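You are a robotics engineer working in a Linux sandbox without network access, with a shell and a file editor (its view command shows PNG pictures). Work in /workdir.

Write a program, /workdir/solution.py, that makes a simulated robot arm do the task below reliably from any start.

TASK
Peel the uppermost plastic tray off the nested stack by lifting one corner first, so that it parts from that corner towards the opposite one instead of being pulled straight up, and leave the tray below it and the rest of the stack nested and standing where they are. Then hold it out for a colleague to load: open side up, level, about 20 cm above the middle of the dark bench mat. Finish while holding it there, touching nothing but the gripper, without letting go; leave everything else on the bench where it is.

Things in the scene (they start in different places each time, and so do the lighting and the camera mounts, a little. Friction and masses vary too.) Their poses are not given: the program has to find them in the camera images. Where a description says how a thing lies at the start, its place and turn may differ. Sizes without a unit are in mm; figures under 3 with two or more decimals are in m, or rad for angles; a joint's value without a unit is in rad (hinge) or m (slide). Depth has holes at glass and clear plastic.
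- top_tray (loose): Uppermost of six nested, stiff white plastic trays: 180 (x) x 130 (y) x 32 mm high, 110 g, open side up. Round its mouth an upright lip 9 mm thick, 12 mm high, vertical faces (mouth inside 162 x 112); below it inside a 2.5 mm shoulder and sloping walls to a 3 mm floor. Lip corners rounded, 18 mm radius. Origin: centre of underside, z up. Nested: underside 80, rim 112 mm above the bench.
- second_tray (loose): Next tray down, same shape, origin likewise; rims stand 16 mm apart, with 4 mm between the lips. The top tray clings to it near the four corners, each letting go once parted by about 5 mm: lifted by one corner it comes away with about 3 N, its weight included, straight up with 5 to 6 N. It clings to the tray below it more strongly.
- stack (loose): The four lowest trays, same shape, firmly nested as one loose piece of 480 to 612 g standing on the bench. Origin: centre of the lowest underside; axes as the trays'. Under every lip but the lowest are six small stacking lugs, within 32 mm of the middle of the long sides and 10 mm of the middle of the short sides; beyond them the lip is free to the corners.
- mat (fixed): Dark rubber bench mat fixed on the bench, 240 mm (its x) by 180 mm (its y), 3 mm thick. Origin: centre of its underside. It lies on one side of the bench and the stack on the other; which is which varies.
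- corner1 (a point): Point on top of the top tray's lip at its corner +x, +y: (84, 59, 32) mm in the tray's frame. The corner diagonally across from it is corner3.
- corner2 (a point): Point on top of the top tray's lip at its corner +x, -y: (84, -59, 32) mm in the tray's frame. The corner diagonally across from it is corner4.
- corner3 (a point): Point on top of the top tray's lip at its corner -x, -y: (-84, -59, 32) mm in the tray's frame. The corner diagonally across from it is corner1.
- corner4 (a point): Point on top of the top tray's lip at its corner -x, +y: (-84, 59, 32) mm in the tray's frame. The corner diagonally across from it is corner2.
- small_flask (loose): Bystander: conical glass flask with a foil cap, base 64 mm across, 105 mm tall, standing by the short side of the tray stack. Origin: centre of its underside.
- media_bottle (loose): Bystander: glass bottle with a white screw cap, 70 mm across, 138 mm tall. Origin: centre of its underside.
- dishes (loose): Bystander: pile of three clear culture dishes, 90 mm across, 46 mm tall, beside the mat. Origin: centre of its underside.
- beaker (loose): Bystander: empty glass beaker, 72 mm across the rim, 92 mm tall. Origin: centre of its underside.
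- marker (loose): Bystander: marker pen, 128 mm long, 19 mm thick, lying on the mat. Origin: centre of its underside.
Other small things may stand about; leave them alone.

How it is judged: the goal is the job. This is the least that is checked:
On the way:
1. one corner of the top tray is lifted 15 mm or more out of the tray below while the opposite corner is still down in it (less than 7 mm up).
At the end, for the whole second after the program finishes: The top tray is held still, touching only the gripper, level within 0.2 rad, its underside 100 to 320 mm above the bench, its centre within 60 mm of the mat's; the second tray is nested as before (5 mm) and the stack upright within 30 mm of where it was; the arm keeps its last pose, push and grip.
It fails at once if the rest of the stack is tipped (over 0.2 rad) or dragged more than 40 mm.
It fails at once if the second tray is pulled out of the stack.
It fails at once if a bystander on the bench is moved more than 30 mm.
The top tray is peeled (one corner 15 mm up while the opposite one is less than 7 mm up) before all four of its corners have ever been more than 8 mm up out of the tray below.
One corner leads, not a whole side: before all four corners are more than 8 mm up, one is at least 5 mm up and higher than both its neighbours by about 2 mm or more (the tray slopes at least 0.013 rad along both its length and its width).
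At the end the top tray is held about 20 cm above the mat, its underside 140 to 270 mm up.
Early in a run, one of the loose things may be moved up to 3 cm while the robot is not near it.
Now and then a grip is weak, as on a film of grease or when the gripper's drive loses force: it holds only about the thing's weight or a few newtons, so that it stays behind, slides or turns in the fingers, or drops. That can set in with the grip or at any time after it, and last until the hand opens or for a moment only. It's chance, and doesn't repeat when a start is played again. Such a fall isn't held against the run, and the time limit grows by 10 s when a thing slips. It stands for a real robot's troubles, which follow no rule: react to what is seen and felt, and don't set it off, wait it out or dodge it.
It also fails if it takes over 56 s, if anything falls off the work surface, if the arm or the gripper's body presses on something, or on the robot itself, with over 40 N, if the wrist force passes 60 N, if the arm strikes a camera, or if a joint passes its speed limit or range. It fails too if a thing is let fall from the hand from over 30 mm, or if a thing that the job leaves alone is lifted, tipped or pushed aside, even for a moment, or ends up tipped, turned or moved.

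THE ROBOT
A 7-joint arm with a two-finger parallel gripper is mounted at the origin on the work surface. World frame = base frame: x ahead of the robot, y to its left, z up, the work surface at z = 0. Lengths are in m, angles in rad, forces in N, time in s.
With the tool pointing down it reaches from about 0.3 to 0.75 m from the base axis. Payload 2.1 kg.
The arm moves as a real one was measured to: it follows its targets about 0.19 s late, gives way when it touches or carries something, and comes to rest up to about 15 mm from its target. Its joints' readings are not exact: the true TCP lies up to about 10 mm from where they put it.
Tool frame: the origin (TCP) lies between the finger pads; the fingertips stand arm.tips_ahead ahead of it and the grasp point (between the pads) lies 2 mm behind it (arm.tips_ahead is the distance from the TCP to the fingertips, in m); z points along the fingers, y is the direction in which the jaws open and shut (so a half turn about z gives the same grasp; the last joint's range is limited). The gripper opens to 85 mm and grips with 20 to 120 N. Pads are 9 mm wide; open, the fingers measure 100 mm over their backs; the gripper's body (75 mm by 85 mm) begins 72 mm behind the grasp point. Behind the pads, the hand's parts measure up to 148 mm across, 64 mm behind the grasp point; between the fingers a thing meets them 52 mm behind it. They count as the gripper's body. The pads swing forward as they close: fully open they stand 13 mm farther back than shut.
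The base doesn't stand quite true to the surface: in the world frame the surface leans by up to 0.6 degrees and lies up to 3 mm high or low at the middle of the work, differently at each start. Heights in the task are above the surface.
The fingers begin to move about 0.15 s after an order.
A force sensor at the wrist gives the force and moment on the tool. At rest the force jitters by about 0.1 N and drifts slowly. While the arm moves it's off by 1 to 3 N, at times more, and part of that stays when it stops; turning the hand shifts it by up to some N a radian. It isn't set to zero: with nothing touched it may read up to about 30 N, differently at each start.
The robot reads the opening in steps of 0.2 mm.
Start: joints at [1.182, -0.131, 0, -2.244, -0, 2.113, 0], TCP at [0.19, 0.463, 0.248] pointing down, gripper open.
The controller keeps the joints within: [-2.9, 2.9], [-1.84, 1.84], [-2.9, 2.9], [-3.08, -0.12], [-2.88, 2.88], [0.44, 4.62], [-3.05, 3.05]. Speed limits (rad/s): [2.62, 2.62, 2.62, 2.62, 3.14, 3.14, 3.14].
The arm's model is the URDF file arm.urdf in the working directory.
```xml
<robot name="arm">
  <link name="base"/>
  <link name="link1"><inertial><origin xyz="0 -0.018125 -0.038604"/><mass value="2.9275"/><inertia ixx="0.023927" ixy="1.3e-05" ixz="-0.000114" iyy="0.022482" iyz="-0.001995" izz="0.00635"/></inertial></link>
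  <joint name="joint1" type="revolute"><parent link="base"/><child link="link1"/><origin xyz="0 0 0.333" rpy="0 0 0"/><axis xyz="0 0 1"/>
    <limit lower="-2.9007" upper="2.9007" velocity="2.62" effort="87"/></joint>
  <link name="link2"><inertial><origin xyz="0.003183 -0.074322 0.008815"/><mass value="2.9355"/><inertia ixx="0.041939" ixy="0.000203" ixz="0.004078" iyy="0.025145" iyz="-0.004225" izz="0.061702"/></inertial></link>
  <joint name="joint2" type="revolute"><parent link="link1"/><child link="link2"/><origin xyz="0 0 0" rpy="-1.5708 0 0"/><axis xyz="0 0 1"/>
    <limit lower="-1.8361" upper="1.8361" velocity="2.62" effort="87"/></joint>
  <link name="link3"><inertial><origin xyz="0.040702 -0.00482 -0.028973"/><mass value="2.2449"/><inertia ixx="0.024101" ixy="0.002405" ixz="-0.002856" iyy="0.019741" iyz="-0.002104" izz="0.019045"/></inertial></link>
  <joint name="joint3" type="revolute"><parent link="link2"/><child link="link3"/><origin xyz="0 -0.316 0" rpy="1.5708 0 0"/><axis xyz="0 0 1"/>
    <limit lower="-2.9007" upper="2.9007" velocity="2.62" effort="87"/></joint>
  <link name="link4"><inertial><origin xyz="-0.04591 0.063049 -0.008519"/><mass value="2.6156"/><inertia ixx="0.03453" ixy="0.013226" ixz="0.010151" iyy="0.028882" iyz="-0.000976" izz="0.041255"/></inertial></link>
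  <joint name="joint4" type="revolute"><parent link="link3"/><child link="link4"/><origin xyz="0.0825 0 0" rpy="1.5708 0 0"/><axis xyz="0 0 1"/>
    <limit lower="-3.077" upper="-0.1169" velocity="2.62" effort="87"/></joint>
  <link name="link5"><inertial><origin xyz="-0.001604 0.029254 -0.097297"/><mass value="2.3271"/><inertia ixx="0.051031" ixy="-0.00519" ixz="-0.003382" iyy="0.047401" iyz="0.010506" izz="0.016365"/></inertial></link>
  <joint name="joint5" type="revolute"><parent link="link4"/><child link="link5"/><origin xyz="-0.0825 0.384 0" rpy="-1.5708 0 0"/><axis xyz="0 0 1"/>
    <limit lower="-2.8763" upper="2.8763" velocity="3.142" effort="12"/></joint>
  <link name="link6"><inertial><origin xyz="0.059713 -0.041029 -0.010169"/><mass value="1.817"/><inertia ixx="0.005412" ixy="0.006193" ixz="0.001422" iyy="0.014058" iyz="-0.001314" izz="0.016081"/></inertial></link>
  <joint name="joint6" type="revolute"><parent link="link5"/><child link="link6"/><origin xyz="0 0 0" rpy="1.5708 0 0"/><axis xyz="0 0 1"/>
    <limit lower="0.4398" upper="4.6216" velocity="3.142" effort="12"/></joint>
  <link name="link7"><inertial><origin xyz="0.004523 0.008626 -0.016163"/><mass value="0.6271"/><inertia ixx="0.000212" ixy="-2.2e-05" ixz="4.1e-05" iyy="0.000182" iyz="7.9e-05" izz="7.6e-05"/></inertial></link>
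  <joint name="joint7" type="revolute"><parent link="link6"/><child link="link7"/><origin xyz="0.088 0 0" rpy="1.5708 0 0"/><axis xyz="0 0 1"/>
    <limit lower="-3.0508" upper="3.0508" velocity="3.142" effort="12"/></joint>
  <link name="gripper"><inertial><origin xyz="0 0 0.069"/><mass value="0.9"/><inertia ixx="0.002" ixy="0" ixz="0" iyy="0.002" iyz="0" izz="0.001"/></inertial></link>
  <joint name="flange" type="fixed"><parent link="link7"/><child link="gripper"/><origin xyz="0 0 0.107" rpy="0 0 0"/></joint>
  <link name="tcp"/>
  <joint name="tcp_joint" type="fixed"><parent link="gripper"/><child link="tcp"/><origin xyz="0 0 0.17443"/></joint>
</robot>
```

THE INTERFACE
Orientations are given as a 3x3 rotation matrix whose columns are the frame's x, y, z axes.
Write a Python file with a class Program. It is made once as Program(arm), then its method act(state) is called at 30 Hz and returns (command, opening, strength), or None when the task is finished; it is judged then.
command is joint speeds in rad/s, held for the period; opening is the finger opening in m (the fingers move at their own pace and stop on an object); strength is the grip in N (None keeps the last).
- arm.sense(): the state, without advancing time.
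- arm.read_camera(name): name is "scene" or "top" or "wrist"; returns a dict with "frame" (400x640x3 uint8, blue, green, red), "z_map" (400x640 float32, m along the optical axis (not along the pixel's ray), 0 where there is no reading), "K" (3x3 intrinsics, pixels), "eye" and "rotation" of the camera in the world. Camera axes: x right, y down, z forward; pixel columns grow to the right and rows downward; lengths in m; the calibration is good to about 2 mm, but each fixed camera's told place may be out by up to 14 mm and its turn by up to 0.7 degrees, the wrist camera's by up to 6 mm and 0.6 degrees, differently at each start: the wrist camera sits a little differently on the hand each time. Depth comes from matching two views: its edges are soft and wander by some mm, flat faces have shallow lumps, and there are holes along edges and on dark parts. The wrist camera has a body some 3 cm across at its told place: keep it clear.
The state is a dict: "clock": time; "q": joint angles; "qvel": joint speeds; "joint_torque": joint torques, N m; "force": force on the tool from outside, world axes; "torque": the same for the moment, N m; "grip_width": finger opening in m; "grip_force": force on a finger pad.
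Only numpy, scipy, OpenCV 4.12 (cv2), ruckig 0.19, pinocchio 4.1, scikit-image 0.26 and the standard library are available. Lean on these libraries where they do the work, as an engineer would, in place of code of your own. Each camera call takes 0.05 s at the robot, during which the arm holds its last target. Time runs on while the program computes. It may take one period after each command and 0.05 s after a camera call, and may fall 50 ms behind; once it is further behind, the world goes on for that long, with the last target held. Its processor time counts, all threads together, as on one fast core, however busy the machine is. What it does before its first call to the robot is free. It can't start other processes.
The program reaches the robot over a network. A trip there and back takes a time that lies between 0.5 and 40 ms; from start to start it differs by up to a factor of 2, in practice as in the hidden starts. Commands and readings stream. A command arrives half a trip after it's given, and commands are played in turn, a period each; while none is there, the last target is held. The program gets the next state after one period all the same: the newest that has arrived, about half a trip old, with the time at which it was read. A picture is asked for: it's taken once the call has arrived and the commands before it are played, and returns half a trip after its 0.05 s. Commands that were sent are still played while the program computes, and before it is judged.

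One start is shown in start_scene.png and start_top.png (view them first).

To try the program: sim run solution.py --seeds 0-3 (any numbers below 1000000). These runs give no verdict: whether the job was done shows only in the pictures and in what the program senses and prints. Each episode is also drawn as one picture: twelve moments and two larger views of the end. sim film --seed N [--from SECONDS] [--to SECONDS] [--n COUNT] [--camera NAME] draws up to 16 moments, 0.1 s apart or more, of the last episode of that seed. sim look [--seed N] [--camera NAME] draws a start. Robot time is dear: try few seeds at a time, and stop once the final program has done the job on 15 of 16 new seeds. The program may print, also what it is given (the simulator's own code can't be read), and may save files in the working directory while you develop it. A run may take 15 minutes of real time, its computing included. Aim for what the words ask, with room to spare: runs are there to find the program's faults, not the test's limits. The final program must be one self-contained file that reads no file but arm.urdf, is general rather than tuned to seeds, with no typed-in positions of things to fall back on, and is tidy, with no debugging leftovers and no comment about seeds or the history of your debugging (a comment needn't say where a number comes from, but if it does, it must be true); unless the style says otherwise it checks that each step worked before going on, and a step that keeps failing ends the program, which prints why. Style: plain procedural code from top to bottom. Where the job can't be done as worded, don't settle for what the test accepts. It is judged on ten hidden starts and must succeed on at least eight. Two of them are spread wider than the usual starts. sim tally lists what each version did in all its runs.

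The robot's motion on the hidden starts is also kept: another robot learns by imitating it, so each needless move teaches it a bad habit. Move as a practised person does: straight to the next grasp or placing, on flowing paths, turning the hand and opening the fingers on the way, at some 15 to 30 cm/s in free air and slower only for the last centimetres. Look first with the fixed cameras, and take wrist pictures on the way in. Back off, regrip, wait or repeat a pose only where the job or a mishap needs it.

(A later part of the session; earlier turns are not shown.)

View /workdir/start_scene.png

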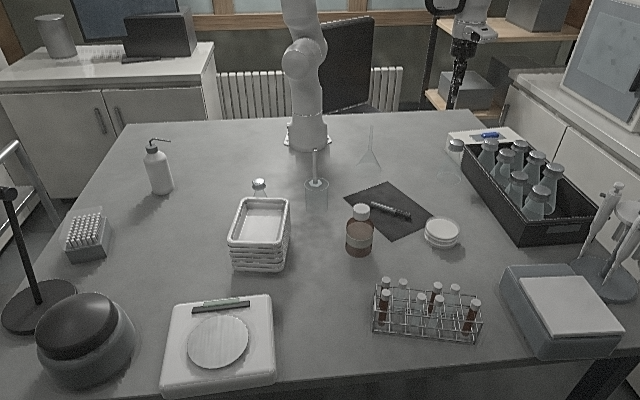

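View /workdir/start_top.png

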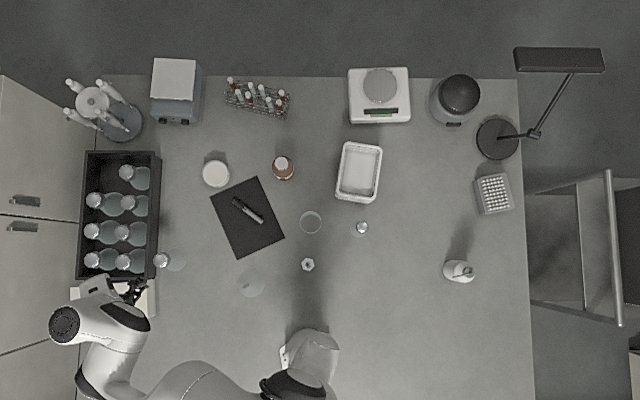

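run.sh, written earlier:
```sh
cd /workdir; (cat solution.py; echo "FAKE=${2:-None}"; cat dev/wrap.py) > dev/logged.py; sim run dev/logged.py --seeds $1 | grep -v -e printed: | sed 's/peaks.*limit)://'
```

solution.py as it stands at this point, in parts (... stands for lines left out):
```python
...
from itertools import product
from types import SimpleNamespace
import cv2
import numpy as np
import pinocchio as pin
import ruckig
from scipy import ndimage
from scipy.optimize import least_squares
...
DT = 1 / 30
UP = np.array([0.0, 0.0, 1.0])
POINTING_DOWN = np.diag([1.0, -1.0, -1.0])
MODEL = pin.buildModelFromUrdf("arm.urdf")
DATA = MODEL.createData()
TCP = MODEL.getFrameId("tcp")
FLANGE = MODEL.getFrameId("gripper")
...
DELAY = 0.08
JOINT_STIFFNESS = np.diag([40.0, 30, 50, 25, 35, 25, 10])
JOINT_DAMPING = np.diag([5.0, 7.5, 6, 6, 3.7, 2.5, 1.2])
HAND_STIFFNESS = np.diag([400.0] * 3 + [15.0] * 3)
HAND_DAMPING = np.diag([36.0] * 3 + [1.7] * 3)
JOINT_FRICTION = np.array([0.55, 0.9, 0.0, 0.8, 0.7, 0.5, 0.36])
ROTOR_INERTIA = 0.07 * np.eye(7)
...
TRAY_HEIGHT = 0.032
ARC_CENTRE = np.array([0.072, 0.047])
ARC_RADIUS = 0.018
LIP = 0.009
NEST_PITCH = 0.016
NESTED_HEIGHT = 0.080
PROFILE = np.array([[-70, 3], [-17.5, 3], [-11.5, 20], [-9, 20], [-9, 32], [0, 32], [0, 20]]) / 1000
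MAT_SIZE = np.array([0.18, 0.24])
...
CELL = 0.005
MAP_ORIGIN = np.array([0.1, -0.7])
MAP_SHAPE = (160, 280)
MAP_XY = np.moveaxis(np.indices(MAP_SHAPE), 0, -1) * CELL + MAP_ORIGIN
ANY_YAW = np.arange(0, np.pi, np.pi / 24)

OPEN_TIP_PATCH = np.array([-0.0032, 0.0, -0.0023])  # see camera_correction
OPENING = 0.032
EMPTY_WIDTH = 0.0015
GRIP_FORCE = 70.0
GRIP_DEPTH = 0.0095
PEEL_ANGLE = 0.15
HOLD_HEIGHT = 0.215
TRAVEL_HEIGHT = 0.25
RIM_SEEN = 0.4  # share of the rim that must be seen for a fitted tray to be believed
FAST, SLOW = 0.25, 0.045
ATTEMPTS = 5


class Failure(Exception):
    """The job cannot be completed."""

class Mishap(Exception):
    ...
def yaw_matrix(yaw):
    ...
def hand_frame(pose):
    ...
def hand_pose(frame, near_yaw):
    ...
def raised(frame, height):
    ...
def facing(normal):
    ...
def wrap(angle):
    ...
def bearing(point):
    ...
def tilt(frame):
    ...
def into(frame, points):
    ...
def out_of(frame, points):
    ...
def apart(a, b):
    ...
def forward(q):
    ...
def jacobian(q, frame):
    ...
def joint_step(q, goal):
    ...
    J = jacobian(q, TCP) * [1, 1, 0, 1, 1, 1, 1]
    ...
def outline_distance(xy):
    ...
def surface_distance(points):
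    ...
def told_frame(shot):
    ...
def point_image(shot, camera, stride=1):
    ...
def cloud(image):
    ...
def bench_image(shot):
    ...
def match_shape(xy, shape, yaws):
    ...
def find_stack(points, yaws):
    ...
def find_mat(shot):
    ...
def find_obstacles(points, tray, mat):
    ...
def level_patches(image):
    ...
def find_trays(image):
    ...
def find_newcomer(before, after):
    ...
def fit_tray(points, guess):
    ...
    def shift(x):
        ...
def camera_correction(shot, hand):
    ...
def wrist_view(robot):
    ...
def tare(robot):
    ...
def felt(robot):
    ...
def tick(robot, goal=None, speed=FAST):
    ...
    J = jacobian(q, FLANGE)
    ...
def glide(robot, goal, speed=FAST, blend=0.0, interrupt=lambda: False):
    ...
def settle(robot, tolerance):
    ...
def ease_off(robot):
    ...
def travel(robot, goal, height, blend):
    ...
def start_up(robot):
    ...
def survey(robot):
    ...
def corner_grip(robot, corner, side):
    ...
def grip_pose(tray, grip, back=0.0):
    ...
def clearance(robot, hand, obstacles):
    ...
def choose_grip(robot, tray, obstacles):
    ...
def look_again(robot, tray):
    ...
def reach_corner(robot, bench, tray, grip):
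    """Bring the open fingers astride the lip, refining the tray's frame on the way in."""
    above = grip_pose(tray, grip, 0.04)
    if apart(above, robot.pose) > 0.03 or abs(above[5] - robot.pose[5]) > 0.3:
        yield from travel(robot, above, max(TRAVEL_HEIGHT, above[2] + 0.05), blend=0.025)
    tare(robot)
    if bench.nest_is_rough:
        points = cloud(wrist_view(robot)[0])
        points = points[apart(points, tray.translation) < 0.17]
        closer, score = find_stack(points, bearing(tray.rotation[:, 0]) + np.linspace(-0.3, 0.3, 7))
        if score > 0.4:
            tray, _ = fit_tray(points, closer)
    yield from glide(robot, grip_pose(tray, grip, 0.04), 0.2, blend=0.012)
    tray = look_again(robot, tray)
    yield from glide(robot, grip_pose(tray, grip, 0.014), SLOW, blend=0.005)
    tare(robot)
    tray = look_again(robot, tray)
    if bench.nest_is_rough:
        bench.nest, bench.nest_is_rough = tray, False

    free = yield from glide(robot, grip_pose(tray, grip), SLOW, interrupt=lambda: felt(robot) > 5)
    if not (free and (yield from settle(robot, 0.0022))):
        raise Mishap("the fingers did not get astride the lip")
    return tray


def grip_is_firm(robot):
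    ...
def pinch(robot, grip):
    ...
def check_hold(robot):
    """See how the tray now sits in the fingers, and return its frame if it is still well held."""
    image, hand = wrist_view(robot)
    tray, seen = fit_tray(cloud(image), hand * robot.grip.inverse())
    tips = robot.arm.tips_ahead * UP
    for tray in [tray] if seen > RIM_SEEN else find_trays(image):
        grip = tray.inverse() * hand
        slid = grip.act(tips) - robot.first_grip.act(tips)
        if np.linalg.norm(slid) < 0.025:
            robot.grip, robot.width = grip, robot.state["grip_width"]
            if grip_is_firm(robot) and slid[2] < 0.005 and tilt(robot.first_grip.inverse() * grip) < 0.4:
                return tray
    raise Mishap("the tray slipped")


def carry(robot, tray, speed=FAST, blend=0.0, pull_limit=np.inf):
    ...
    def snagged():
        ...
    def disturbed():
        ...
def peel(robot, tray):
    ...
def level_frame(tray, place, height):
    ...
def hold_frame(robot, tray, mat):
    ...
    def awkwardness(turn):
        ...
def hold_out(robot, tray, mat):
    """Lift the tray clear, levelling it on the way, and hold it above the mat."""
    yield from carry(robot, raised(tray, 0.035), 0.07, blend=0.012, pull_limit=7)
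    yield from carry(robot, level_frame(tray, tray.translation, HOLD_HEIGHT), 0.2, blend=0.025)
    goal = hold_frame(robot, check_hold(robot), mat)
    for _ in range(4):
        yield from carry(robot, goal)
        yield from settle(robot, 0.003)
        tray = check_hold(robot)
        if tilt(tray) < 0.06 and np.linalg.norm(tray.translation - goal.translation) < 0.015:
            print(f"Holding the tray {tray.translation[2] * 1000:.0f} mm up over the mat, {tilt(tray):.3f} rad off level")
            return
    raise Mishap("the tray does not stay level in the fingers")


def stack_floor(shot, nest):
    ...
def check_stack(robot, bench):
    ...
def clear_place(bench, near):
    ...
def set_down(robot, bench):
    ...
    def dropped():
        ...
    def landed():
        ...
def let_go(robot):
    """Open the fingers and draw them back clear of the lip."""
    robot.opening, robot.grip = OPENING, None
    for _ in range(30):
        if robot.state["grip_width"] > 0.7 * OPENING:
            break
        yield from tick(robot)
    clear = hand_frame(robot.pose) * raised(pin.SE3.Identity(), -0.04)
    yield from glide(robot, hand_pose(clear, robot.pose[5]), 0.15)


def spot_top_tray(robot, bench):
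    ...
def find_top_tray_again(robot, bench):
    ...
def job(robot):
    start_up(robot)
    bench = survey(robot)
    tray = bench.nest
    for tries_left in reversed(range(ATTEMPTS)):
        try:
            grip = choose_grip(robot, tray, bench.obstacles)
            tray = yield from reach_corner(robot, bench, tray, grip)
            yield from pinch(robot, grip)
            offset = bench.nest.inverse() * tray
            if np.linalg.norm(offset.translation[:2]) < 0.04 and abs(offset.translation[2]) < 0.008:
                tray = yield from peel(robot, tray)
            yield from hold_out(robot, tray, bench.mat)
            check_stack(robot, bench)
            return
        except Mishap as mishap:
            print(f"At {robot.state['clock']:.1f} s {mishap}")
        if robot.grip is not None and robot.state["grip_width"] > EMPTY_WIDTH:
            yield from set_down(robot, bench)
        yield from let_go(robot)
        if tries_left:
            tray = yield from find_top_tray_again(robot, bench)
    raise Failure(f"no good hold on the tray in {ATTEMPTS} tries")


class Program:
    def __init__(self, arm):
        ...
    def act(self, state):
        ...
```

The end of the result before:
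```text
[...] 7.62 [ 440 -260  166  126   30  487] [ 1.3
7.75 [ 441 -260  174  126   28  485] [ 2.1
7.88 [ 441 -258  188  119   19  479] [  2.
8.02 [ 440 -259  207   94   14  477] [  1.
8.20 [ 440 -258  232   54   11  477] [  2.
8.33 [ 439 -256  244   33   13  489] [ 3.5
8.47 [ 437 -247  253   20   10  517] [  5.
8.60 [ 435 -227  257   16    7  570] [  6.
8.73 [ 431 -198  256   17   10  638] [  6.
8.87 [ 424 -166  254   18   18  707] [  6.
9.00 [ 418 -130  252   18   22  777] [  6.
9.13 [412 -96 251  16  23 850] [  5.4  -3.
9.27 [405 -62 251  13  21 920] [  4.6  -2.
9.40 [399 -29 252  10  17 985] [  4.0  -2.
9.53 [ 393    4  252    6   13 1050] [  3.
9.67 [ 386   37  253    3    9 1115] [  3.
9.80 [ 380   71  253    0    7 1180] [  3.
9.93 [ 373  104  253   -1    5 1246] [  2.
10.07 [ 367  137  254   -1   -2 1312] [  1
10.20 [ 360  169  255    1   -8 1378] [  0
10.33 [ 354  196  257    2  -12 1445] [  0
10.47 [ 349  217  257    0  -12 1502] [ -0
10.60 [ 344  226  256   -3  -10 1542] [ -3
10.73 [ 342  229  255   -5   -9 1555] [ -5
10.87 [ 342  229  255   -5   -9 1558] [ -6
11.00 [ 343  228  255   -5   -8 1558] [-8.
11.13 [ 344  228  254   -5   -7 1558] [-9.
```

```bash
cd /workdir; python3 - <<'E'
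s=open('solution.py').read()
def rep(a,b):
    global s
    assert a in s,a
    s=s.replace(a,b)
rep("GRIP_DEPTH = 0.0095","GRIP_DEPTH = 0.0105\nSTANDOFF = 0.032")
rep("grip_pose(tray, grip, 0.04)","grip_pose(tray, grip, STANDOFF)")
rep("raised(pin.SE3.Identity(), -0.04)","raised(pin.SE3.Identity(), -STANDOFF)")
rep("slid[2] < 0.005","GRIP_DEPTH - slid[2] > 0.004")
rep("0.25, 0.045","0.25, 0.05")
rep('''            print(f"Holding the tray {tray.translation[2] * 1000:.0f} mm up over the mat, {tilt(tray):.3f} rad off level")''','''            print(f"Held {tray.translation[2] * 1000:.0f} mm up over the mat, {tilt(tray):.3f} rad off level")''')
open('solution.py','w').write(s)
E
sh dev/run.sh 20-23 | grep -v drawn; sed -n '1,66p;315,700p' solution.py
```

```text
seed 20: ran (10.83 s, 0.12 s of it while the program computed)
   {'wrist_N': 4.2, 'joint_speed': 0.39}
    Peel: gripped corner +22 mm, opposite corner -3 mm
    Held 214 mm up over the mat, 0.003 rad off level
    seen [1.0, 0.83, 0.83, 0.71, 0.75, 0.71] w 0.004848
    inhand [-0.1 -0.3  0.4] [-0.002 -0.003  0.019]
    log 119524
seed 21: ran (12.36 s, 0.12 s of it while the program computed)
   {'wrist_N': 3.25, 'joint_speed': 0.29}
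    Peel: gripped corner +25 mm, opposite corner +1 mm
    Held 215 mm up over the mat, 0.001 rad off level
    seen [1.0, 0.92, 0.83, 0.75, 0.75, 0.71] w 0.004848
    inhand [0.1 0.2 0.5] [-0.007 -0.002  0.023]
    log 127483
seed 22: ran (11.04 s, 0.13 s of it while the program computed)
   {'wrist_N': 3.21, 'joint_speed': 0.29}
    Peel: gripped corner +24 mm, opposite corner -1 mm
    Held 214 mm up over the mat, 0.002 rad off level
    seen [0.79, 0.83, 0.71, 0.62, 0.62, 0.62] w 0.004848
    inhand [-0.9 -0.8  0.9] [0.009 0.003 0.001]
    log 85478
seed 23: ran (10.97 s, 0.13 s of it while the program computed)
   {'wrist_N': 4.16, 'joint_speed': 0.28}
    Peel: gripped corner +24 mm, opposite corner -1 mm
    Held 214 mm up over the mat, 0.002 rad off level
    seen [1.0, 0.92, 0.83, 0.71, 0.71, 0.71] w 0.004848
    inhand [-0.2  0.1  0.7] [-0.009 -0.005  0.016]
    log 98807
4 run
"""Peel the top tray off a nested stack by one corner and hold it out above the mat.

A hand pose is six numbers: the TCP's x, y, z, the hand's lean from pointing straight
down (a horizontal rotation vector) and its yaw. Other frames are pinocchio SE3 objects.
"""
from itertools import product
from types import SimpleNamespace

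import cv2
import numpy as np
import pinocchio as pin
import ruckig
from scipy import ndimage
from scipy.optimize import least_squares

cv2.setNumThreads(1)

DT = 1 / 30
UP = np.array([0.0, 0.0, 1.0])
POINTING_DOWN = np.diag([1.0, -1.0, -1.0])
MODEL = pin.buildModelFromUrdf("arm.urdf")
DATA = MODEL.createData()
TCP = MODEL.getFrameId("tcp")
FLANGE = MODEL.getFrameId("gripper")

# Rough model of how the arm follows its targets: a delay, springs, dampers and dry friction.
DELAY = 0.08
JOINT_STIFFNESS = np.diag([40.0, 30, 50, 25, 35, 25, 10])
JOINT_DAMPING = np.diag([5.0, 7.5, 6, 6, 3.7, 2.5, 1.2])
HAND_STIFFNESS = np.diag([400.0] * 3 + [15.0] * 3)
HAND_DAMPING = np.diag([36.0] * 3 + [1.7] * 3)
JOINT_FRICTION = np.array([0.55, 0.9, 0.0, 0.8, 0.7, 0.5, 0.36])
ROTOR_INERTIA = 0.07 * np.eye(7)

# The tray. PROFILE is its cross-section: (distance outside the lip's outline, height).
TRAY_HEIGHT = 0.032
ARC_CENTRE = np.array([0.072, 0.047])
ARC_RADIUS = 0.018
LIP = 0.009
NEST_PITCH = 0.016
NESTED_HEIGHT = 0.080
PROFILE = np.array([[-70, 3], [-17.5, 3], [-11.5, 20], [-9, 20], [-9, 32], [0, 32], [0, 20]]) / 1000
MAT_SIZE = np.array([0.18, 0.24])

# Plan view of the bench within the arm's reach.
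CELL = 0.005
MAP_ORIGIN = np.array([0.1, -0.7])
MAP_SHAPE = (160, 280)
MAP_XY = np.moveaxis(np.indices(MAP_SHAPE), 0, -1) * CELL + MAP_ORIGIN
ANY_YAW = np.arange(0, np.pi, np.pi / 24)

OPEN_TIP_PATCH = np.array([-0.0032, 0.0, -0.0023])  # see camera_correction
OPENING = 0.032
EMPTY_WIDTH = 0.0015
GRIP_FORCE = 70.0
GRIP_DEPTH = 0.0105
STANDOFF = 0.032
PEEL_ANGLE = 0.15
HOLD_HEIGHT = 0.215
TRAVEL_HEIGHT = 0.25
RIM_SEEN = 0.4  # share of the rim that must be seen for a fitted tray to be believed
FAST, SLOW = 0.25, 0.05
ATTEMPTS = 5


class Failure(Exception):

    OPEN_TIP_PATCH is where the last few pixel rows of the two fully open fingers lie on
    average in the tool frame when the camera is where it is said to be.
    """
    mount = hand.inverse() * told_frame(shot)
    points = cloud(point_image(shot, mount))
    points = points[(np.abs(points[:, 0]) < 0.018) & (np.abs(points[:, 2]) < 0.026)]
    patches = []
    for side in (1, -1):
        finger = points[np.abs(side * points[:, 1] - 0.0455) < 0.014]
        if len(finger) < 100:
            raise Failure("the wrist camera does not see the fingertips")
        ray = finger - mount.translation
        slope = ray[:, 0] / ray[:, 2]
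        slope -= np.sort(slope)[8]
        patches.append(np.median(finger[(slope > 0.005) & (slope < 0.03)], axis=0))
    return mount.rotation.T @ (OPEN_TIP_PATCH - np.mean(patches, axis=0))


def wrist_view(robot):
    """The wrist camera's world points, without those on the hand, and the TCP frame at that time."""
    shot = robot.arm.read_camera("wrist")
    hand = told_frame(shot) * robot.told_mount.inverse()
    image = point_image(shot, robot.mount, stride=2)
    x, y, z = np.abs(image[..., 0]), np.abs(image[..., 1]), image[..., 2]
    fingers = (x < 0.012) & (y < robot.state["grip_width"] / 2 + 0.014) & (z < 0.022)
    body = (x < 0.045) & (y < 0.08) & (z < -0.02)
    image[fingers | body] = np.nan
    return out_of(hand, image), hand


# ---------------------------------------------------------------- moving

def tare(robot):
    robot.free_force = np.array(robot.state["force"])


def felt(robot):
    """Upward force on the tool since the last tare."""
    return (robot.state["force"] - robot.free_force)[2]


def tick(robot, goal=None, speed=FAST):
    """One control period along a jerk-limited path to a hand pose (None: to rest); True at its end."""
    path = robot.path
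    path.control_interface = ruckig.ControlInterface.Velocity if goal is None else ruckig.ControlInterface.Position
    if goal is not None:
        path.target_position = goal
    path.max_velocity = [speed] * 3 + [1.2] * 3
    result = robot.planner.update(path, robot.path_next)
    robot.path_next.pass_to_input(path)
    robot.pose = np.array(path.current_position)

    q = robot.q_plan
    for _ in range(2):
        q = q + joint_step(q, hand_frame(robot.pose))
    velocity = (q - robot.q_plan) / DT
    acceleration = (velocity - robot.v_plan) / DT
    direction = np.tanh(velocity / 0.01)
    robot.sliding += 0.4 * np.abs(direction) * (direction - robot.sliding)
    robot.q_plan, robot.v_plan = q, velocity

    # Stretch the springs by as much as friction takes, and trim away what the model misses.
    J = jacobian(q, FLANGE)
    stiffness = JOINT_STIFFNESS + J.T @ HAND_STIFFNESS @ J
    damping = JOINT_DAMPING + J.T @ HAND_DAMPING @ J
    inertia = pin.crba(MODEL, DATA, q) + ROTOR_INERTIA
    inertial = np.linalg.solve(stiffness, inertia @ acceleration)
    if felt(robot) < 3.5:  # trimming against a contact would only press harder
        missed = joint_step(robot.state["q"], forward(robot.q_model))
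        robot.trim += 0.2 * (np.clip(missed, -0.06, 0.06) - robot.trim)
    target = q + robot.trim + np.linalg.solve(stiffness, JOINT_FRICTION * robot.sliding) + inertial
    target = np.clip(target, MODEL.lowerPositionLimit + 0.03, MODEL.upperPositionLimit - 0.03)
    limit = 0.7 * MODEL.velocityLimit
    command = np.clip((target - robot.q_sent) / DT, -limit, limit)
    robot.q_sent = robot.q_sent + command * DT
    before = robot.state["clock"]
    robot.aims = robot.aims[-8:] + [np.r_[before + DELAY, q + robot.trim + inertial]]
    yield command, robot.opening, GRIP_FORCE

    times, *aims = np.transpose(robot.aims)
    h = (robot.state["clock"] - before) / 4
    for t in before + h * np.arange(1, 5):
        pull = stiffness @ ([np.interp(t, times, aim) for aim in aims] - robot.q_model)
        robot.v_model = np.linalg.solve(inertia + h * damping + h * h * stiffness,
                                        inertia @ robot.v_model + h * pull)
        robot.q_model = robot.q_model + h * robot.v_model
    return result == ruckig.Result.Finished


def glide(robot, goal, speed=FAST, blend=0.0, interrupt=lambda: False):
    """Move to a hand pose, or hand over to the next move a blend short of it; False if interrupted."""
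    while not interrupt():
        ended = yield from tick(robot, goal, speed)
        if ended or np.linalg.norm((robot.pose - goal) * [1, 1, 1, 0.05, 0.05, 0.05]) < blend:
            return True
    return False


def settle(robot, tolerance):
    """Come to rest and let the hand catch up with its path; False if it does not get there."""
    while not (yield from tick(robot)):
        pass
    for _ in range(24):
        if np.linalg.norm(forward(robot.state["q"]).translation - robot.pose[:3]) < tolerance:
            return True
        yield from tick(robot)
    return False


def ease_off(robot):
    """Stop pressing: bring the path back to where the hand is."""
    yield from glide(robot, hand_pose(forward(robot.state["q"]), robot.pose[5]))


def travel(robot, goal, height, blend):
    """Move to a height above a hand pose, over the top of everything on the bench."""
    if robot.pose[2] < TRAVEL_HEIGHT - 0.03:
        yield from glide(robot, np.r_[robot.pose[:2], TRAVEL_HEIGHT, robot.pose[3:]], blend=0.03)
    yield from glide(robot, np.r_[goal[:2], height, goal[3:]], blend=blend)


# ---------------------------------------------------------------- the job

def start_up(robot):
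    """Start the path at the present pose and calibrate the wrist camera on the fingertips."""
    q = np.array(robot.state["q"])
    hand = forward(q)
    robot.q_plan = robot.q_sent = robot.q_model = q
    robot.aims = []
    robot.trim, robot.v_plan, robot.v_model, robot.sliding = np.zeros((4, 7))
    robot.pose = hand_pose(hand, q[0] - q[6])
    robot.opening, robot.grip = OPENING, None
    tare(robot)
    robot.planner = ruckig.Ruckig(6, DT)
    robot.path, robot.path_next = ruckig.InputParameter(6), ruckig.OutputParameter(6)
    robot.path.current_position = robot.pose
    robot.path.max_acceleration = [0.6] * 3 + [3.0] * 3
    robot.path.max_jerk = [4.0] * 3 + [20.0] * 3
    robot.path.synchronization = ruckig.Synchronization.Phase

    shots = [robot.arm.read_camera("wrist") for _ in range(2)]
    correction = np.mean([camera_correction(shot, hand) for shot in shots], axis=0)
    robot.told_mount = hand.inverse() * told_frame(shots[0])
    robot.mount = robot.told_mount * pin.SE3(np.eye(3), correction)


def survey(robot):
    """Find the top tray, the mat and the obstacles with the fixed cameras."""
    shots = {name: robot.arm.read_camera(name) for name in ("top", "scene")}
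    for shot in shots.values():
        points = cloud(bench_image(shot))
        tray, tray_score = find_stack(points, ANY_YAW)
        mat, mat_score = find_mat(shot)
        if tray_score > 0.55 and mat_score > 0.5:
            return SimpleNamespace(nest=tray, nest_is_rough=True, mat=mat, shots=shots,
                                   obstacles=find_obstacles(points, tray, mat))
    raise Failure("neither fixed camera shows both the stack and the mat")


def corner_grip(robot, corner, side):
    """TCP frame, in the tray's frame, that pinches the lip across a rounded corner."""
    outward = np.r_[corner, 0] / np.sqrt(2)
    point = np.r_[corner * ARC_CENTRE, TRAY_HEIGHT - GRIP_DEPTH + robot.arm.tips_ahead]
    axes = np.column_stack([np.cross(UP, side * outward), side * outward, -UP])
    return pin.SE3(axes, point + outward * (ARC_RADIUS - LIP / 2))


def grip_pose(tray, grip, back=0.0):
    """Hand pose for a grip on a tray, or a distance back from it along the fingers."""
    hand = tray * raised(grip, back)
    return hand_pose(hand, bearing(hand.translation))


def clearance(robot, hand, obstacles):
    """Sideways room between the half-open hand and the obstacles that reach up to its fingertips."""
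    x, y, z = into(hand, obstacles).T
    behind = robot.arm.tips_ahead - z
    half_x = np.interp(behind, [0, 0.07, 0.085, 0.13, 0.15], [0.008, 0.02, 0.04, 0.045, 0.1])
    half_y = np.interp(behind, [0, 0.03, 0.07], [0.025, 0.04, 0.07])
    room = np.hypot(np.maximum(np.abs(x) - half_x, 0), np.maximum(np.abs(y) - half_y, 0))
    room -= 0.05 * (obstacles[:, 2] > 0.155)  # a tall bottle's thin spout does not show in depth
    return np.sort(np.where(behind > -0.012, room, 1.0))[8]


def choose_grip(robot, tray, obstacles):
    """The corner grip with room round the hand, an easy reach and little turning of the wrist."""
    obstacles = obstacles[outline_distance(into(tray, obstacles)[:, :2]) > 0.01]
    options = []
    for sx, sy, side in product((1, -1), repeat=3):
        grip = corner_grip(robot, np.array([sx, sy]), side)
        pose = grip_pose(tray, grip)
        wrist, reach = bearing(pose) - pose[5], np.linalg.norm(pose[:2])
        room = clearance(robot, tray * grip, obstacles)
        if room > 0.008 and abs(wrist) < 2.5 and 0.27 < reach < 0.76:
            cost = (40 * max(0.05 - room, 0) + 0.3 * abs(wrist - robot.state["q"][6]) + apart(pose, robot.pose)
                    + 3 * reach + 20 * max(0.38 - reach, 0))
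            options.append((cost, grip))
    if not options:
        raise Failure("no corner of the tray can be reached without touching something else")
    return min(options, key=lambda option: option[0])[1]


def look_again(robot, tray):
    tray, seen = fit_tray(cloud(wrist_view(robot)[0]), tray)
    if seen < RIM_SEEN:
        raise Mishap("the tray is not where it was seen")
    return tray


def reach_corner(robot, bench, tray, grip):
    """Bring the open fingers astride the lip, refining the tray's frame on the way in."""
    above = grip_pose(tray, grip, STANDOFF)
    if apart(above, robot.pose) > 0.03 or abs(above[5] - robot.pose[5]) > 0.3:
        yield from travel(robot, above, max(TRAVEL_HEIGHT, above[2] + 0.05), blend=0.025)
    tare(robot)
    if bench.nest_is_rough:
        points = cloud(wrist_view(robot)[0])
        points = points[apart(points, tray.translation) < 0.17]
        closer, score = find_stack(points, bearing(tray.rotation[:, 0]) + np.linspace(-0.3, 0.3, 7))
        if score > 0.4:
            tray, _ = fit_tray(points, closer)
    yield from glide(robot, grip_pose(tray, grip, STANDOFF), 0.2, blend=0.012)
    tray = look_again(robot, tray)
    yield from glide(robot, grip_pose(tray, grip, 0.014), SLOW, blend=0.005)
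    tare(robot)
    tray = look_again(robot, tray)
    if bench.nest_is_rough:
        bench.nest, bench.nest_is_rough = tray, False

    free = yield from glide(robot, grip_pose(tray, grip), SLOW, interrupt=lambda: felt(robot) > 5)
    if not (free and (yield from settle(robot, 0.0022))):
        raise Mishap("the fingers did not get astride the lip")
    return tray


def grip_is_firm(robot):
    """The pads give under load, so a firm pinch reads less than the lip's thickness."""
    return EMPTY_WIDTH < robot.state["grip_width"] < LIP and robot.state["grip_force"] > GRIP_FORCE / 3


def pinch(robot, grip):
    robot.opening = 0.0
    widths = []
    for _ in range(45):
        yield from tick(robot)
        widths.append(robot.state["grip_width"])
        if len(widths) > 8 and widths[-1] < 2 * LIP and widths[-3] - widths[-1] < 0.0003:
            break
    if not grip_is_firm(robot):
        raise Mishap("the fingers did not close firmly on the lip")
    robot.grip = robot.first_grip = grip
    robot.width = widths[-1]


def check_hold(robot):
    """See how the tray now sits in the fingers, and return its frame if it is still well held."""
    image, hand = wrist_view(robot)
    tray, seen = fit_tray(cloud(image), hand * robot.grip.inverse())
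    tips = robot.arm.tips_ahead * UP
    for tray in [tray] if seen > RIM_SEEN else find_trays(image):
        grip = tray.inverse() * hand
        slid = grip.act(tips) - robot.first_grip.act(tips)
        if np.linalg.norm(slid) < 0.025:
            robot.grip, robot.width = grip, robot.state["grip_width"]
            if grip_is_firm(robot) and GRIP_DEPTH - slid[2] > 0.004 and tilt(robot.first_grip.inverse() * grip) < 0.4:
                return tray
    raise Mishap("the tray slipped")


def carry(robot, tray, speed=FAST, blend=0.0, pull_limit=np.inf):
    """Move the held tray to a frame, stopping to look whenever the grip feels different."""
    def snagged():
        return -felt(robot) > pull_limit

    def disturbed():
        return snagged() or not grip_is_firm(robot) or abs(robot.state["grip_width"] - robot.width) > 0.0009

    while not (yield from glide(robot, grip_pose(tray, robot.grip), speed, blend, disturbed)):
        if snagged():
            yield from ease_off(robot)
            raise Mishap("more than one tray's weight and cling hangs on the fingers")
        yield from settle(robot, 0.01)
        check_hold(robot)


def peel(robot, tray):
    """Hinge the tray up about the corner opposite the grip, and check that it parted that way."""
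    near = np.r_[robot.grip.translation[:2], 0]
    pivot = -near + (TRAY_HEIGHT - NEST_PITCH) * UP
    turn = pin.exp3(PEEL_ANGLE * np.cross(near, UP) / np.linalg.norm(near))
    hinged = tray * pin.SE3(turn, pivot - turn @ pivot)
    yield from carry(robot, hinged, 0.035, blend=0.002, pull_limit=7)
    corners = np.array([near, -near]) + TRAY_HEIGHT * UP
    near_up, far_up = into(tray, out_of(check_hold(robot), corners))[:, 2] - TRAY_HEIGHT
    print(f"Peel: gripped corner {near_up * 1000:+.0f} mm, opposite corner {far_up * 1000:+.0f} mm")
    if near_up < 0.016 or far_up > 0.007:
        raise Mishap("the tray did not part from one corner")
    return hinged


def level_frame(tray, place, height):
    """Level tray frame above a place, turned as the arm's swing there would turn it."""
    yaw = bearing(tray.rotation[:, 0]) + bearing(place) - bearing(tray.translation)
    return pin.SE3(yaw_matrix(yaw), np.r_[place[:2], height])


def hold_frame(robot, tray, mat):
    """Tray frame above the mat, turned no more than it takes to keep the hand in easy reach."""
    def awkwardness(turn):
        pose = grip_pose(unturned * turn, robot.grip)
        return (50 * max(abs(np.linalg.norm(pose[:2]) - 0.52) - 0.19, 0)
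                + 10 * max(abs(bearing(pose) - pose[5]) - 2.5, 0) + abs(bearing(turn.rotation[:, 0])))

    unturned = level_frame(tray, mat, HOLD_HEIGHT)
    return unturned * min((pin.SE3(yaw_matrix(a), np.zeros(3)) for a in np.linspace(-1, 1, 11)), key=awkwardness)


def hold_out(robot, tray, mat):
    """Lift the tray clear, levelling it on the way, and hold it above the mat."""
    yield from carry(robot, raised(tray, 0.035), 0.07, blend=0.012, pull_limit=7)
    yield from carry(robot, level_frame(tray, tray.translation, HOLD_HEIGHT), 0.2, blend=0.025)
    goal = hold_frame(robot, check_hold(robot), mat)
    for _ in range(4):
        yield from carry(robot, goal)
        yield from settle(robot, 0.003)
        tray = check_hold(robot)
        if tilt(tray) < 0.06 and np.linalg.norm(tray.translation - goal.translation) < 0.015:
            print(f"Held {tray.translation[2] * 1000:.0f} mm up over the mat, {tilt(tray):.3f} rad off level")
            return
    raise Mishap("the tray does not stay level in the fingers")


def stack_floor(shot, nest):
    """Height of the floor of the uppermost tray in the stack, NaN if this camera cannot see it."""
    points = cloud(bench_image(shot))
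    floor = points[(apart(points, nest.translation) < 0.03) & (points[:, 2] < 0.15), 2]
    return np.median(floor) if len(floor) > 30 else np.nan


def check_stack(robot, bench):
    """Confirm with a fixed camera that the stack stands in its place, one tray lower."""
    expected = NESTED_HEIGHT - NEST_PITCH + PROFILE[0, 1]
    for name in bench.shots:
        if abs(stack_floor(robot.arm.read_camera(name), bench.nest) - expected) < NEST_PITCH / 2:
            return
    raise Failure("the tray is held out, but the rest of the stack is not seen standing as it should")


def clear_place(bench, near):
    """The nearest place within easy reach where the bench has room for the tray."""
    free = apart(MAP_XY, bench.mat) > 0.12
    free[tuple(np.round((bench.obstacles[:, :2] - MAP_ORIGIN) / CELL).astype(int).T)] = False
    room = ndimage.distance_transform_edt(np.pad(free, 1))[1:-1, 1:-1] * CELL
    room[np.abs(np.linalg.norm(MAP_XY, axis=-1) - 0.53) > 0.15] = 0
    if room.max() < 0.115:
        raise Failure("the grip is failing and there is no room to set the tray down")
    places = MAP_XY[room >= min(room.max(), 0.14)]
    return places[apart(places, near).argmin()]


def set_down(robot, bench):
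    """Lower a badly held tray into the stack if it is still over it, else on to clear bench."""
    def dropped():
        return not EMPTY_WIDTH < robot.state["grip_width"] < 3 * LIP

    def landed():
        return dropped() or felt(robot) > 4.5

    hand = forward(robot.state["q"])
    tray, unslipped = hand * robot.grip.inverse(), hand * robot.first_grip.inverse()
    if apart(unslipped.translation, bench.nest.translation) < 0.025:
        rest = bench.nest
    elif unslipped.translation[2] < 0.06:
        rest = level_frame(unslipped, unslipped.translation, 0.0)
    else:
        rest = level_frame(unslipped, clear_place(bench, unslipped.translation), 0.0)
    if tray.translation[2] - rest.translation[2] < 0.008:
        return

    underside = np.array(list(product((-0.085, 0.085), (-0.06, 0.06), (0.0,))))
    droop = max(-out_of(unslipped.inverse() * tray, underside)[:, 2].min(), 0)
    if apart(rest.translation, unslipped.translation) > 0.025:
        over = grip_pose(rest, robot.first_grip, HOLD_HEIGHT + droop)
        yield from glide(robot, np.r_[robot.pose[:2], over[2], robot.pose[3:]], blend=0.025, interrupt=dropped)
        yield from glide(robot, over, blend=0.015, interrupt=dropped)
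```

```bash
cd /workdir; cat > dev/t4.py <<'E'
import sys;sys.path.insert(0,'.')
from solution import *
import pickle,glob,time
np.set_printoptions(precision=3,suppress=True,linewidth=200,floatmode='fixed',sign=' ')
for k in sys.argv[1:]:
    log,S,m,tm=pickle.load(open(f'data/r_{k}.pkl','rb'))
    W=[c for n,t,c in S if n=='wrist'];C=[c for n,t,c in S if n=='scene'];T=[c for n,t,c in S if n=='top']
    def see(c):
        r=SimpleNamespace(arm=SimpleNamespace(read_camera=lambda n:c),state={'grip_width':.03},mount=pin.SE3(m),told_mount=pin.SE3(tm))
        return max(find_trays(wrist_view(r)[0]),key=lambda t:t.translation[2])
    nest,end=see(W[4]),see(W[-1]);p=cloud(bench_image(C[-1]));t=end
    for _ in range(3): t,s=fit_tray(p,t)
    p0=cloud(bench_image(C[0]));a=nest;b=raised(nest,-.016)
    for _ in range(3): a,_s=fit_tray(p0,a);b,_s=fit_tray(p,b)
    pred=end.rotation[:2,2]-(yaw_matrix(bearing(end.translation)-bearing(nest.translation))@nest.rotation[:,2])[:2]
    print(k,'z %.3f'%t.translation[2],'tilt',t.rotation[:2,2],'pred',pred,'offmat',(t.translation-find_mat(T[0])[0])[:2],'stack moved',b.translation-a.translation)
E
python3 dev/t4.py 119524 127483 85478 98807 115413 129943 105978 123332 112350 105206 90308
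```

```text
119524 z 0.208 tilt [ 0.018 -0.038] pred [ 0.014 -0.026] offmat [-0.004  0.007] stack moved [-0.004 -0.002 -0.016]
127483 z 0.213 tilt [ 0.041  0.004] pred [ 0.013 -0.008] offmat [-0.016 -0.000] stack moved [ 0.001  0.004 -0.017]
85478 z 0.214 tilt [ 0.018 -0.022] pred [ 0.000 -0.015] offmat [-0.015  0.014] stack moved [ 0.006  0.001 -0.016]
98807 z 0.212 tilt [ 0.058  0.041] pred [ 0.016  0.005] offmat [-0.020  0.009] stack moved [ 0.002  0.000 -0.015]
115413 z 0.205 tilt [ 0.058 -0.007] pred [ 0.025  0.006] offmat [-0.011  0.002] stack moved [ 0.001 -0.000 -0.017]
129943 z 0.211 tilt [ 0.032 -0.049] pred [-0.002 -0.009] offmat [ 0.001  0.007] stack moved [-0.007 -0.005 -0.016]
105978 z 0.211 tilt [ 0.008  0.029] pred [ 0.007 -0.002] offmat [-0.011  0.012] stack moved [ 0.000  0.000 -0.015]
123332 z 0.205 tilt [ 0.036  0.005] pred [ 0.009  0.010] offmat [-0.004  0.001] stack moved [-0.001 -0.001 -0.016]
112350 z 0.211 tilt [ 0.010 -0.065] pred [ 0.009 -0.025] offmat [-0.006  0.013] stack moved [ 0.001 -0.003 -0.016]
105206 z 0.208 tilt [ 0.043  0.012] pred [ 0.007 -0.015] offmat [-0.001  0.016] stack moved [-0.003  0.009 -0.016]
90308 z 0.216 tilt [ 0.043  0.013] pred [ 0.016  0.010] offmat [-0.023 -0.011] stack moved [-0.000 -0.002 -0.016]
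```

```bash
cd /workdir; cat >> dev/t4.py <<'E'
    r=SimpleNamespace(arm=SimpleNamespace(read_camera=lambda n:W[-1]),state={'grip_width':.03},mount=pin.SE3(m),told_mount=pin.SE3(tm))
    p=cloud(wrist_view(r)[0]);p=p[(abs(p[:,2])<.03)&(apart(p,end.translation)<.35)];A=np.c_[p[:,:2],np.ones(len(p))]
    c=least_squares(lambda c:A@c-p[:,2],np.zeros(3),loss='cauchy',f_scale=.001).x
    a=nest;b=raised(nest,-.016);p0=cloud(bench_image(T[0]));p=cloud(bench_image(T[-1]))
    for _ in range(4): a,_s=fit_tray(p0,a);b,_s=fit_tray(p,b)
    print('      wrist tilt vs bench',end.rotation[:2,2]+c[:2],'top: stack moved',b.translation-a.translation,'yaw %.3f'%pin.log3(a.rotation.T@b.rotation)[2])
    u=into(told_frame(T[0]),nest.translation)@T[0]['K'].T;u,v=(u[:2]/u[2]).astype(int)
    g=[x['frame'][v-50:v+50,u-50:u+50,1] for x in (T[0],T[-1])]
    globals().setdefault('I',[]).append(cv2.resize(np.dstack([g[0],g[0],g[1]]),None,fx=4,fy=4,interpolation=2))
cv2.imwrite('pics/a.png',np.vstack([np.hstack(I[:4]),np.hstack(I[4:8])]))
E
python3 dev/t4.py 119524 127483 85478 98807 115413 129943 105978 105206
```

View /workdir/pics/a.png

```text
119524 z 0.208 tilt [ 0.018 -0.038] pred [ 0.014 -0.026] offmat [-0.004  0.007] stack moved [-0.004 -0.002 -0.016]
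      wrist tilt vs bench [ 0.021 -0.027] top: stack moved [-0.001  0.000 -0.017] yaw 0.017
127483 z 0.213 tilt [ 0.041  0.004] pred [ 0.013 -0.008] offmat [-0.016 -0.000] stack moved [ 0.001  0.004 -0.017]
      wrist tilt vs bench [ 0.007 -0.004] top: stack moved [-0.000 -0.001 -0.016] yaw 0.009
85478 z 0.214 tilt [ 0.018 -0.022] pred [ 0.000 -0.015] offmat [-0.015  0.014] stack moved [ 0.006  0.001 -0.016]
      wrist tilt vs bench [-0.002 -0.019] top: stack moved [-0.001  0.003 -0.017] yaw -0.042
98807 z 0.212 tilt [ 0.058  0.041] pred [ 0.016  0.005] offmat [-0.020  0.009] stack moved [ 0.002  0.000 -0.015]
      wrist tilt vs bench [ 0.014  0.001] top: stack moved [ 0.003 -0.004 -0.015] yaw 0.076
115413 z 0.205 tilt [ 0.058 -0.007] pred [ 0.025  0.006] offmat [-0.011  0.002] stack moved [ 0.001 -0.000 -0.017]
      wrist tilt vs bench [ 0.028  0.008] top: stack moved [-0.002  0.000 -0.016] yaw 0.010
129943 z 0.211 tilt [ 0.032 -0.049] pred [-0.002 -0.009] offmat [ 0.001  0.007] stack moved [-0.007 -0.005 -0.016]
      wrist tilt vs bench [-0.004 -0.016] top: stack moved [-0.002 -0.000 -0.017] yaw 0.034
105978 z 0.211 tilt [ 0.008  0.029] pred [ 0.007 -0.002] offmat [-0.011  0.012] stack moved [ 0.000  0.000 -0.015]
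      wrist tilt vs bench [ 0.004 -0.007] top: stack moved [-0.005  0.002 -0.015] yaw 0.015
105206 z 0.208 tilt [ 0.043  0.012] pred [ 0.007 -0.015] offmat [-0.001  0.016] stack moved [-0.003  0.009 -0.016]
      wrist tilt vs bench [ 0.004 -0.015] top: stack moved [ 0.000  0.003 -0.016] yaw 0.017
```

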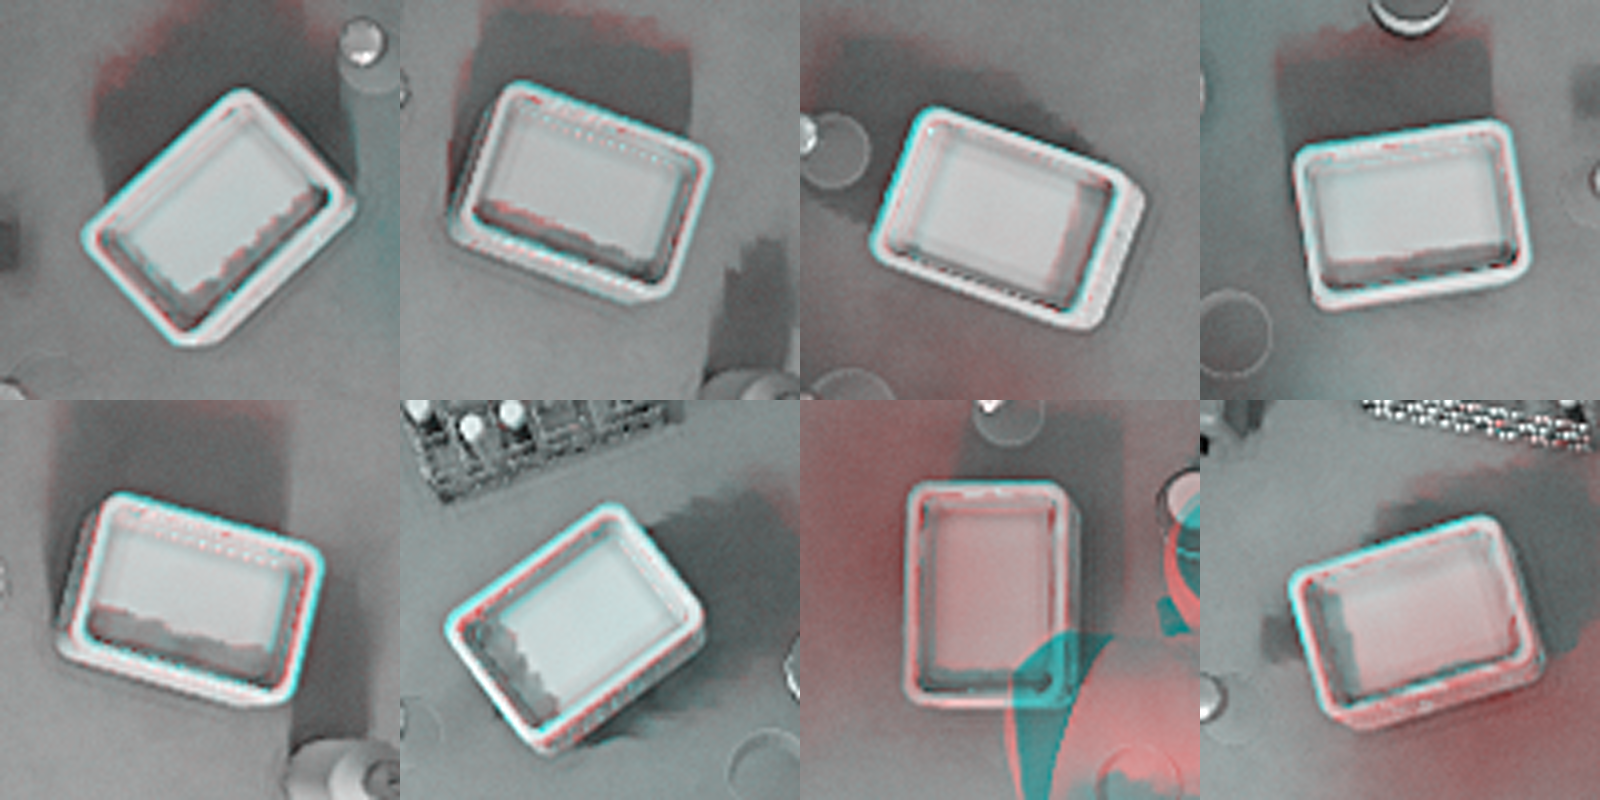

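```bash
cd /workdir; python3 - <<'E'
s=open('solution.py').read()
def rep(a,b):
    global s
    assert a in s,a
    s=s.replace(a,b)
def cut(a,b,new):
    global s
    i=s.index(a);j=s.index(b);s=s[:i]+new+s[j:]
cut("def level_frame","def hold_frame",'''def level_frame(bench, tray, place, height):
    """Level tray frame above a place, turned as the arm's swing there would turn it.

    The nested tray shows what level looks like through the arm's inexact joint readings.
    """
    normal = yaw_matrix(bearing(place) - bearing(bench.nest.translation)) @ bench.nest.rotation[:, 2]
    yaw = bearing(tray.rotation[:, 0]) + bearing(place) - bearing(tray.translation)
    return pin.SE3(facing(normal) @ yaw_matrix(yaw), np.r_[place[:2], height])


''')
rep("def hold_frame(robot, tray, mat)","def hold_frame(robot, bench, tray)")
rep("level_frame(tray, mat,","level_frame(bench, tray, bench.mat,")
rep("level_frame(tray, tray.","level_frame(bench, tray, tray.")
rep("level_frame(unslipped,","level_frame(bench, unslipped,")
rep("def hold_out(robot, tray, mat)","def hold_out(robot, bench, tray)")
rep("hold_frame(robot, check_hold(robot), mat)","hold_frame(robot, bench, check_hold(robot))")
rep("hold_out(robot, tray, bench.mat)","hold_out(robot, bench, tray)")
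rep('''        if tilt(tray) < 0.06 and np.linalg.norm(tray.translation - goal.translation) < 0.015:''','''        error = goal.inverse() * tray
        if tilt(error) < 0.06 and np.linalg.norm(error.translation) < 0.015:''')
rep("{tilt(tray):.3f}","{tilt(error):.3f}")
cut("def look_again","def reach_corner",'''def look_again(robot, tray):
    """The tray's frame from a new wrist picture, searched for afresh if it has shifted."""
    image, _ = wrist_view(robot)
    fitted, seen = fit_tray(cloud(image), tray)
    if seen > RIM_SEEN and apart(fitted.translation, tray.translation) < 0.012:
        return fitted
    for found in find_trays(image):
        offset = tray.inverse() * found
        if np.linalg.norm(offset.translation) < 0.06:
            half_turn = np.pi if offset.rotation[0, 0] < 0 else 0.0
            return found * pin.SE3(yaw_matrix(half_turn), np.zeros(3))
    raise Mishap("the tray is not where it was seen")


''')
rep('''def pinch(robot, grip):
''','''def pinch(robot, grip):
    """Close the fingers on the lip and check that they hold it."""
''')
open('solution.py','w').write(s)
w=open('dev/wrap.py').read()
w+='''
if FAKE==():
    _sv=survey
    def survey(r):
        b=_sv(r);a=b.mat[0]*1e3;b.nest=pin.SE3(b.nest.rotation@yaw_matrix(.15),b.nest.translation+.03*yaw_matrix(a)[:,0]);return b
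'''
open('dev/wrap.py','w').write(w)
E
sh dev/run.sh 24-26 "()" | grep -v drawn;  sh dev/run.sh 27-27 "(3.0,30,0.0085)"| grep -v drawn
```

```text
seed 24: ran (10.63 s, 0.12 s of it while the program computed)
   {'wrist_N': 5.01, 'joint_speed': 0.41}
    Peel: gripped corner +22 mm, opposite corner -2 mm
    Held 215 mm up over the mat, 0.005 rad off level
    seen [1.0, 0.83, 0.83, 0.71, 0.67, 0.71] w 0.005252
    inhand [1.2 0.5 0.3] [ 0.004 -0.004  0.081]
    log 109644
seed 25: ran (10.67 s, 0.11 s of it while the program computed)
   {'wrist_N': 3.24, 'joint_speed': 0.28}
    Peel: gripped corner +24 mm, opposite corner +2 mm
    Held 215 mm up over the mat, 0.002 rad off level
    seen [1.0, 0.96, 0.88, 0.71, 0.79, 0.79, 0.79] w 0.004242
    inhand [-0.7  0.4 -1.1] [-0.021 -0.05   0.014]
    log 95996
seed 26: ran (11.57 s, 0.13 s of it while the program computed)
   {'wrist_N': 4.08, 'joint_speed': 0.29}
    Peel: gripped corner +24 mm, opposite corner +0 mm
    Held 214 mm up over the mat, 0.003 rad off level
    seen [1.0, 0.88, 0.88, 0.71, 0.79, 0.79, 0.79] w 0.004242
    inhand [-0.4  0.4 -1.9] [-0.037 -0.094 -0.002]
    log 114209
3 run
seed 27: ran (19.0 s, 0.2 s of it while the program computed)
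   {'wrist_N': 4.47, 'joint_speed': 0.27}
    Peel: gripped corner +24 mm, opposite corner -1 mm
    At 7.9 s the tray slipped
    Held 214 mm up over the mat, 0.004 rad off level
    seen [0.88, 0.71, 0.71, 0.62, 0.62, 0.62, 0.17, 0.71, 0.71, 0.71, 0.62, 0.62] w 0.004646
    inhand [-0.7  0.4  0.5] [-0.016  0.004  0.006]
    log 92919
1 run
```

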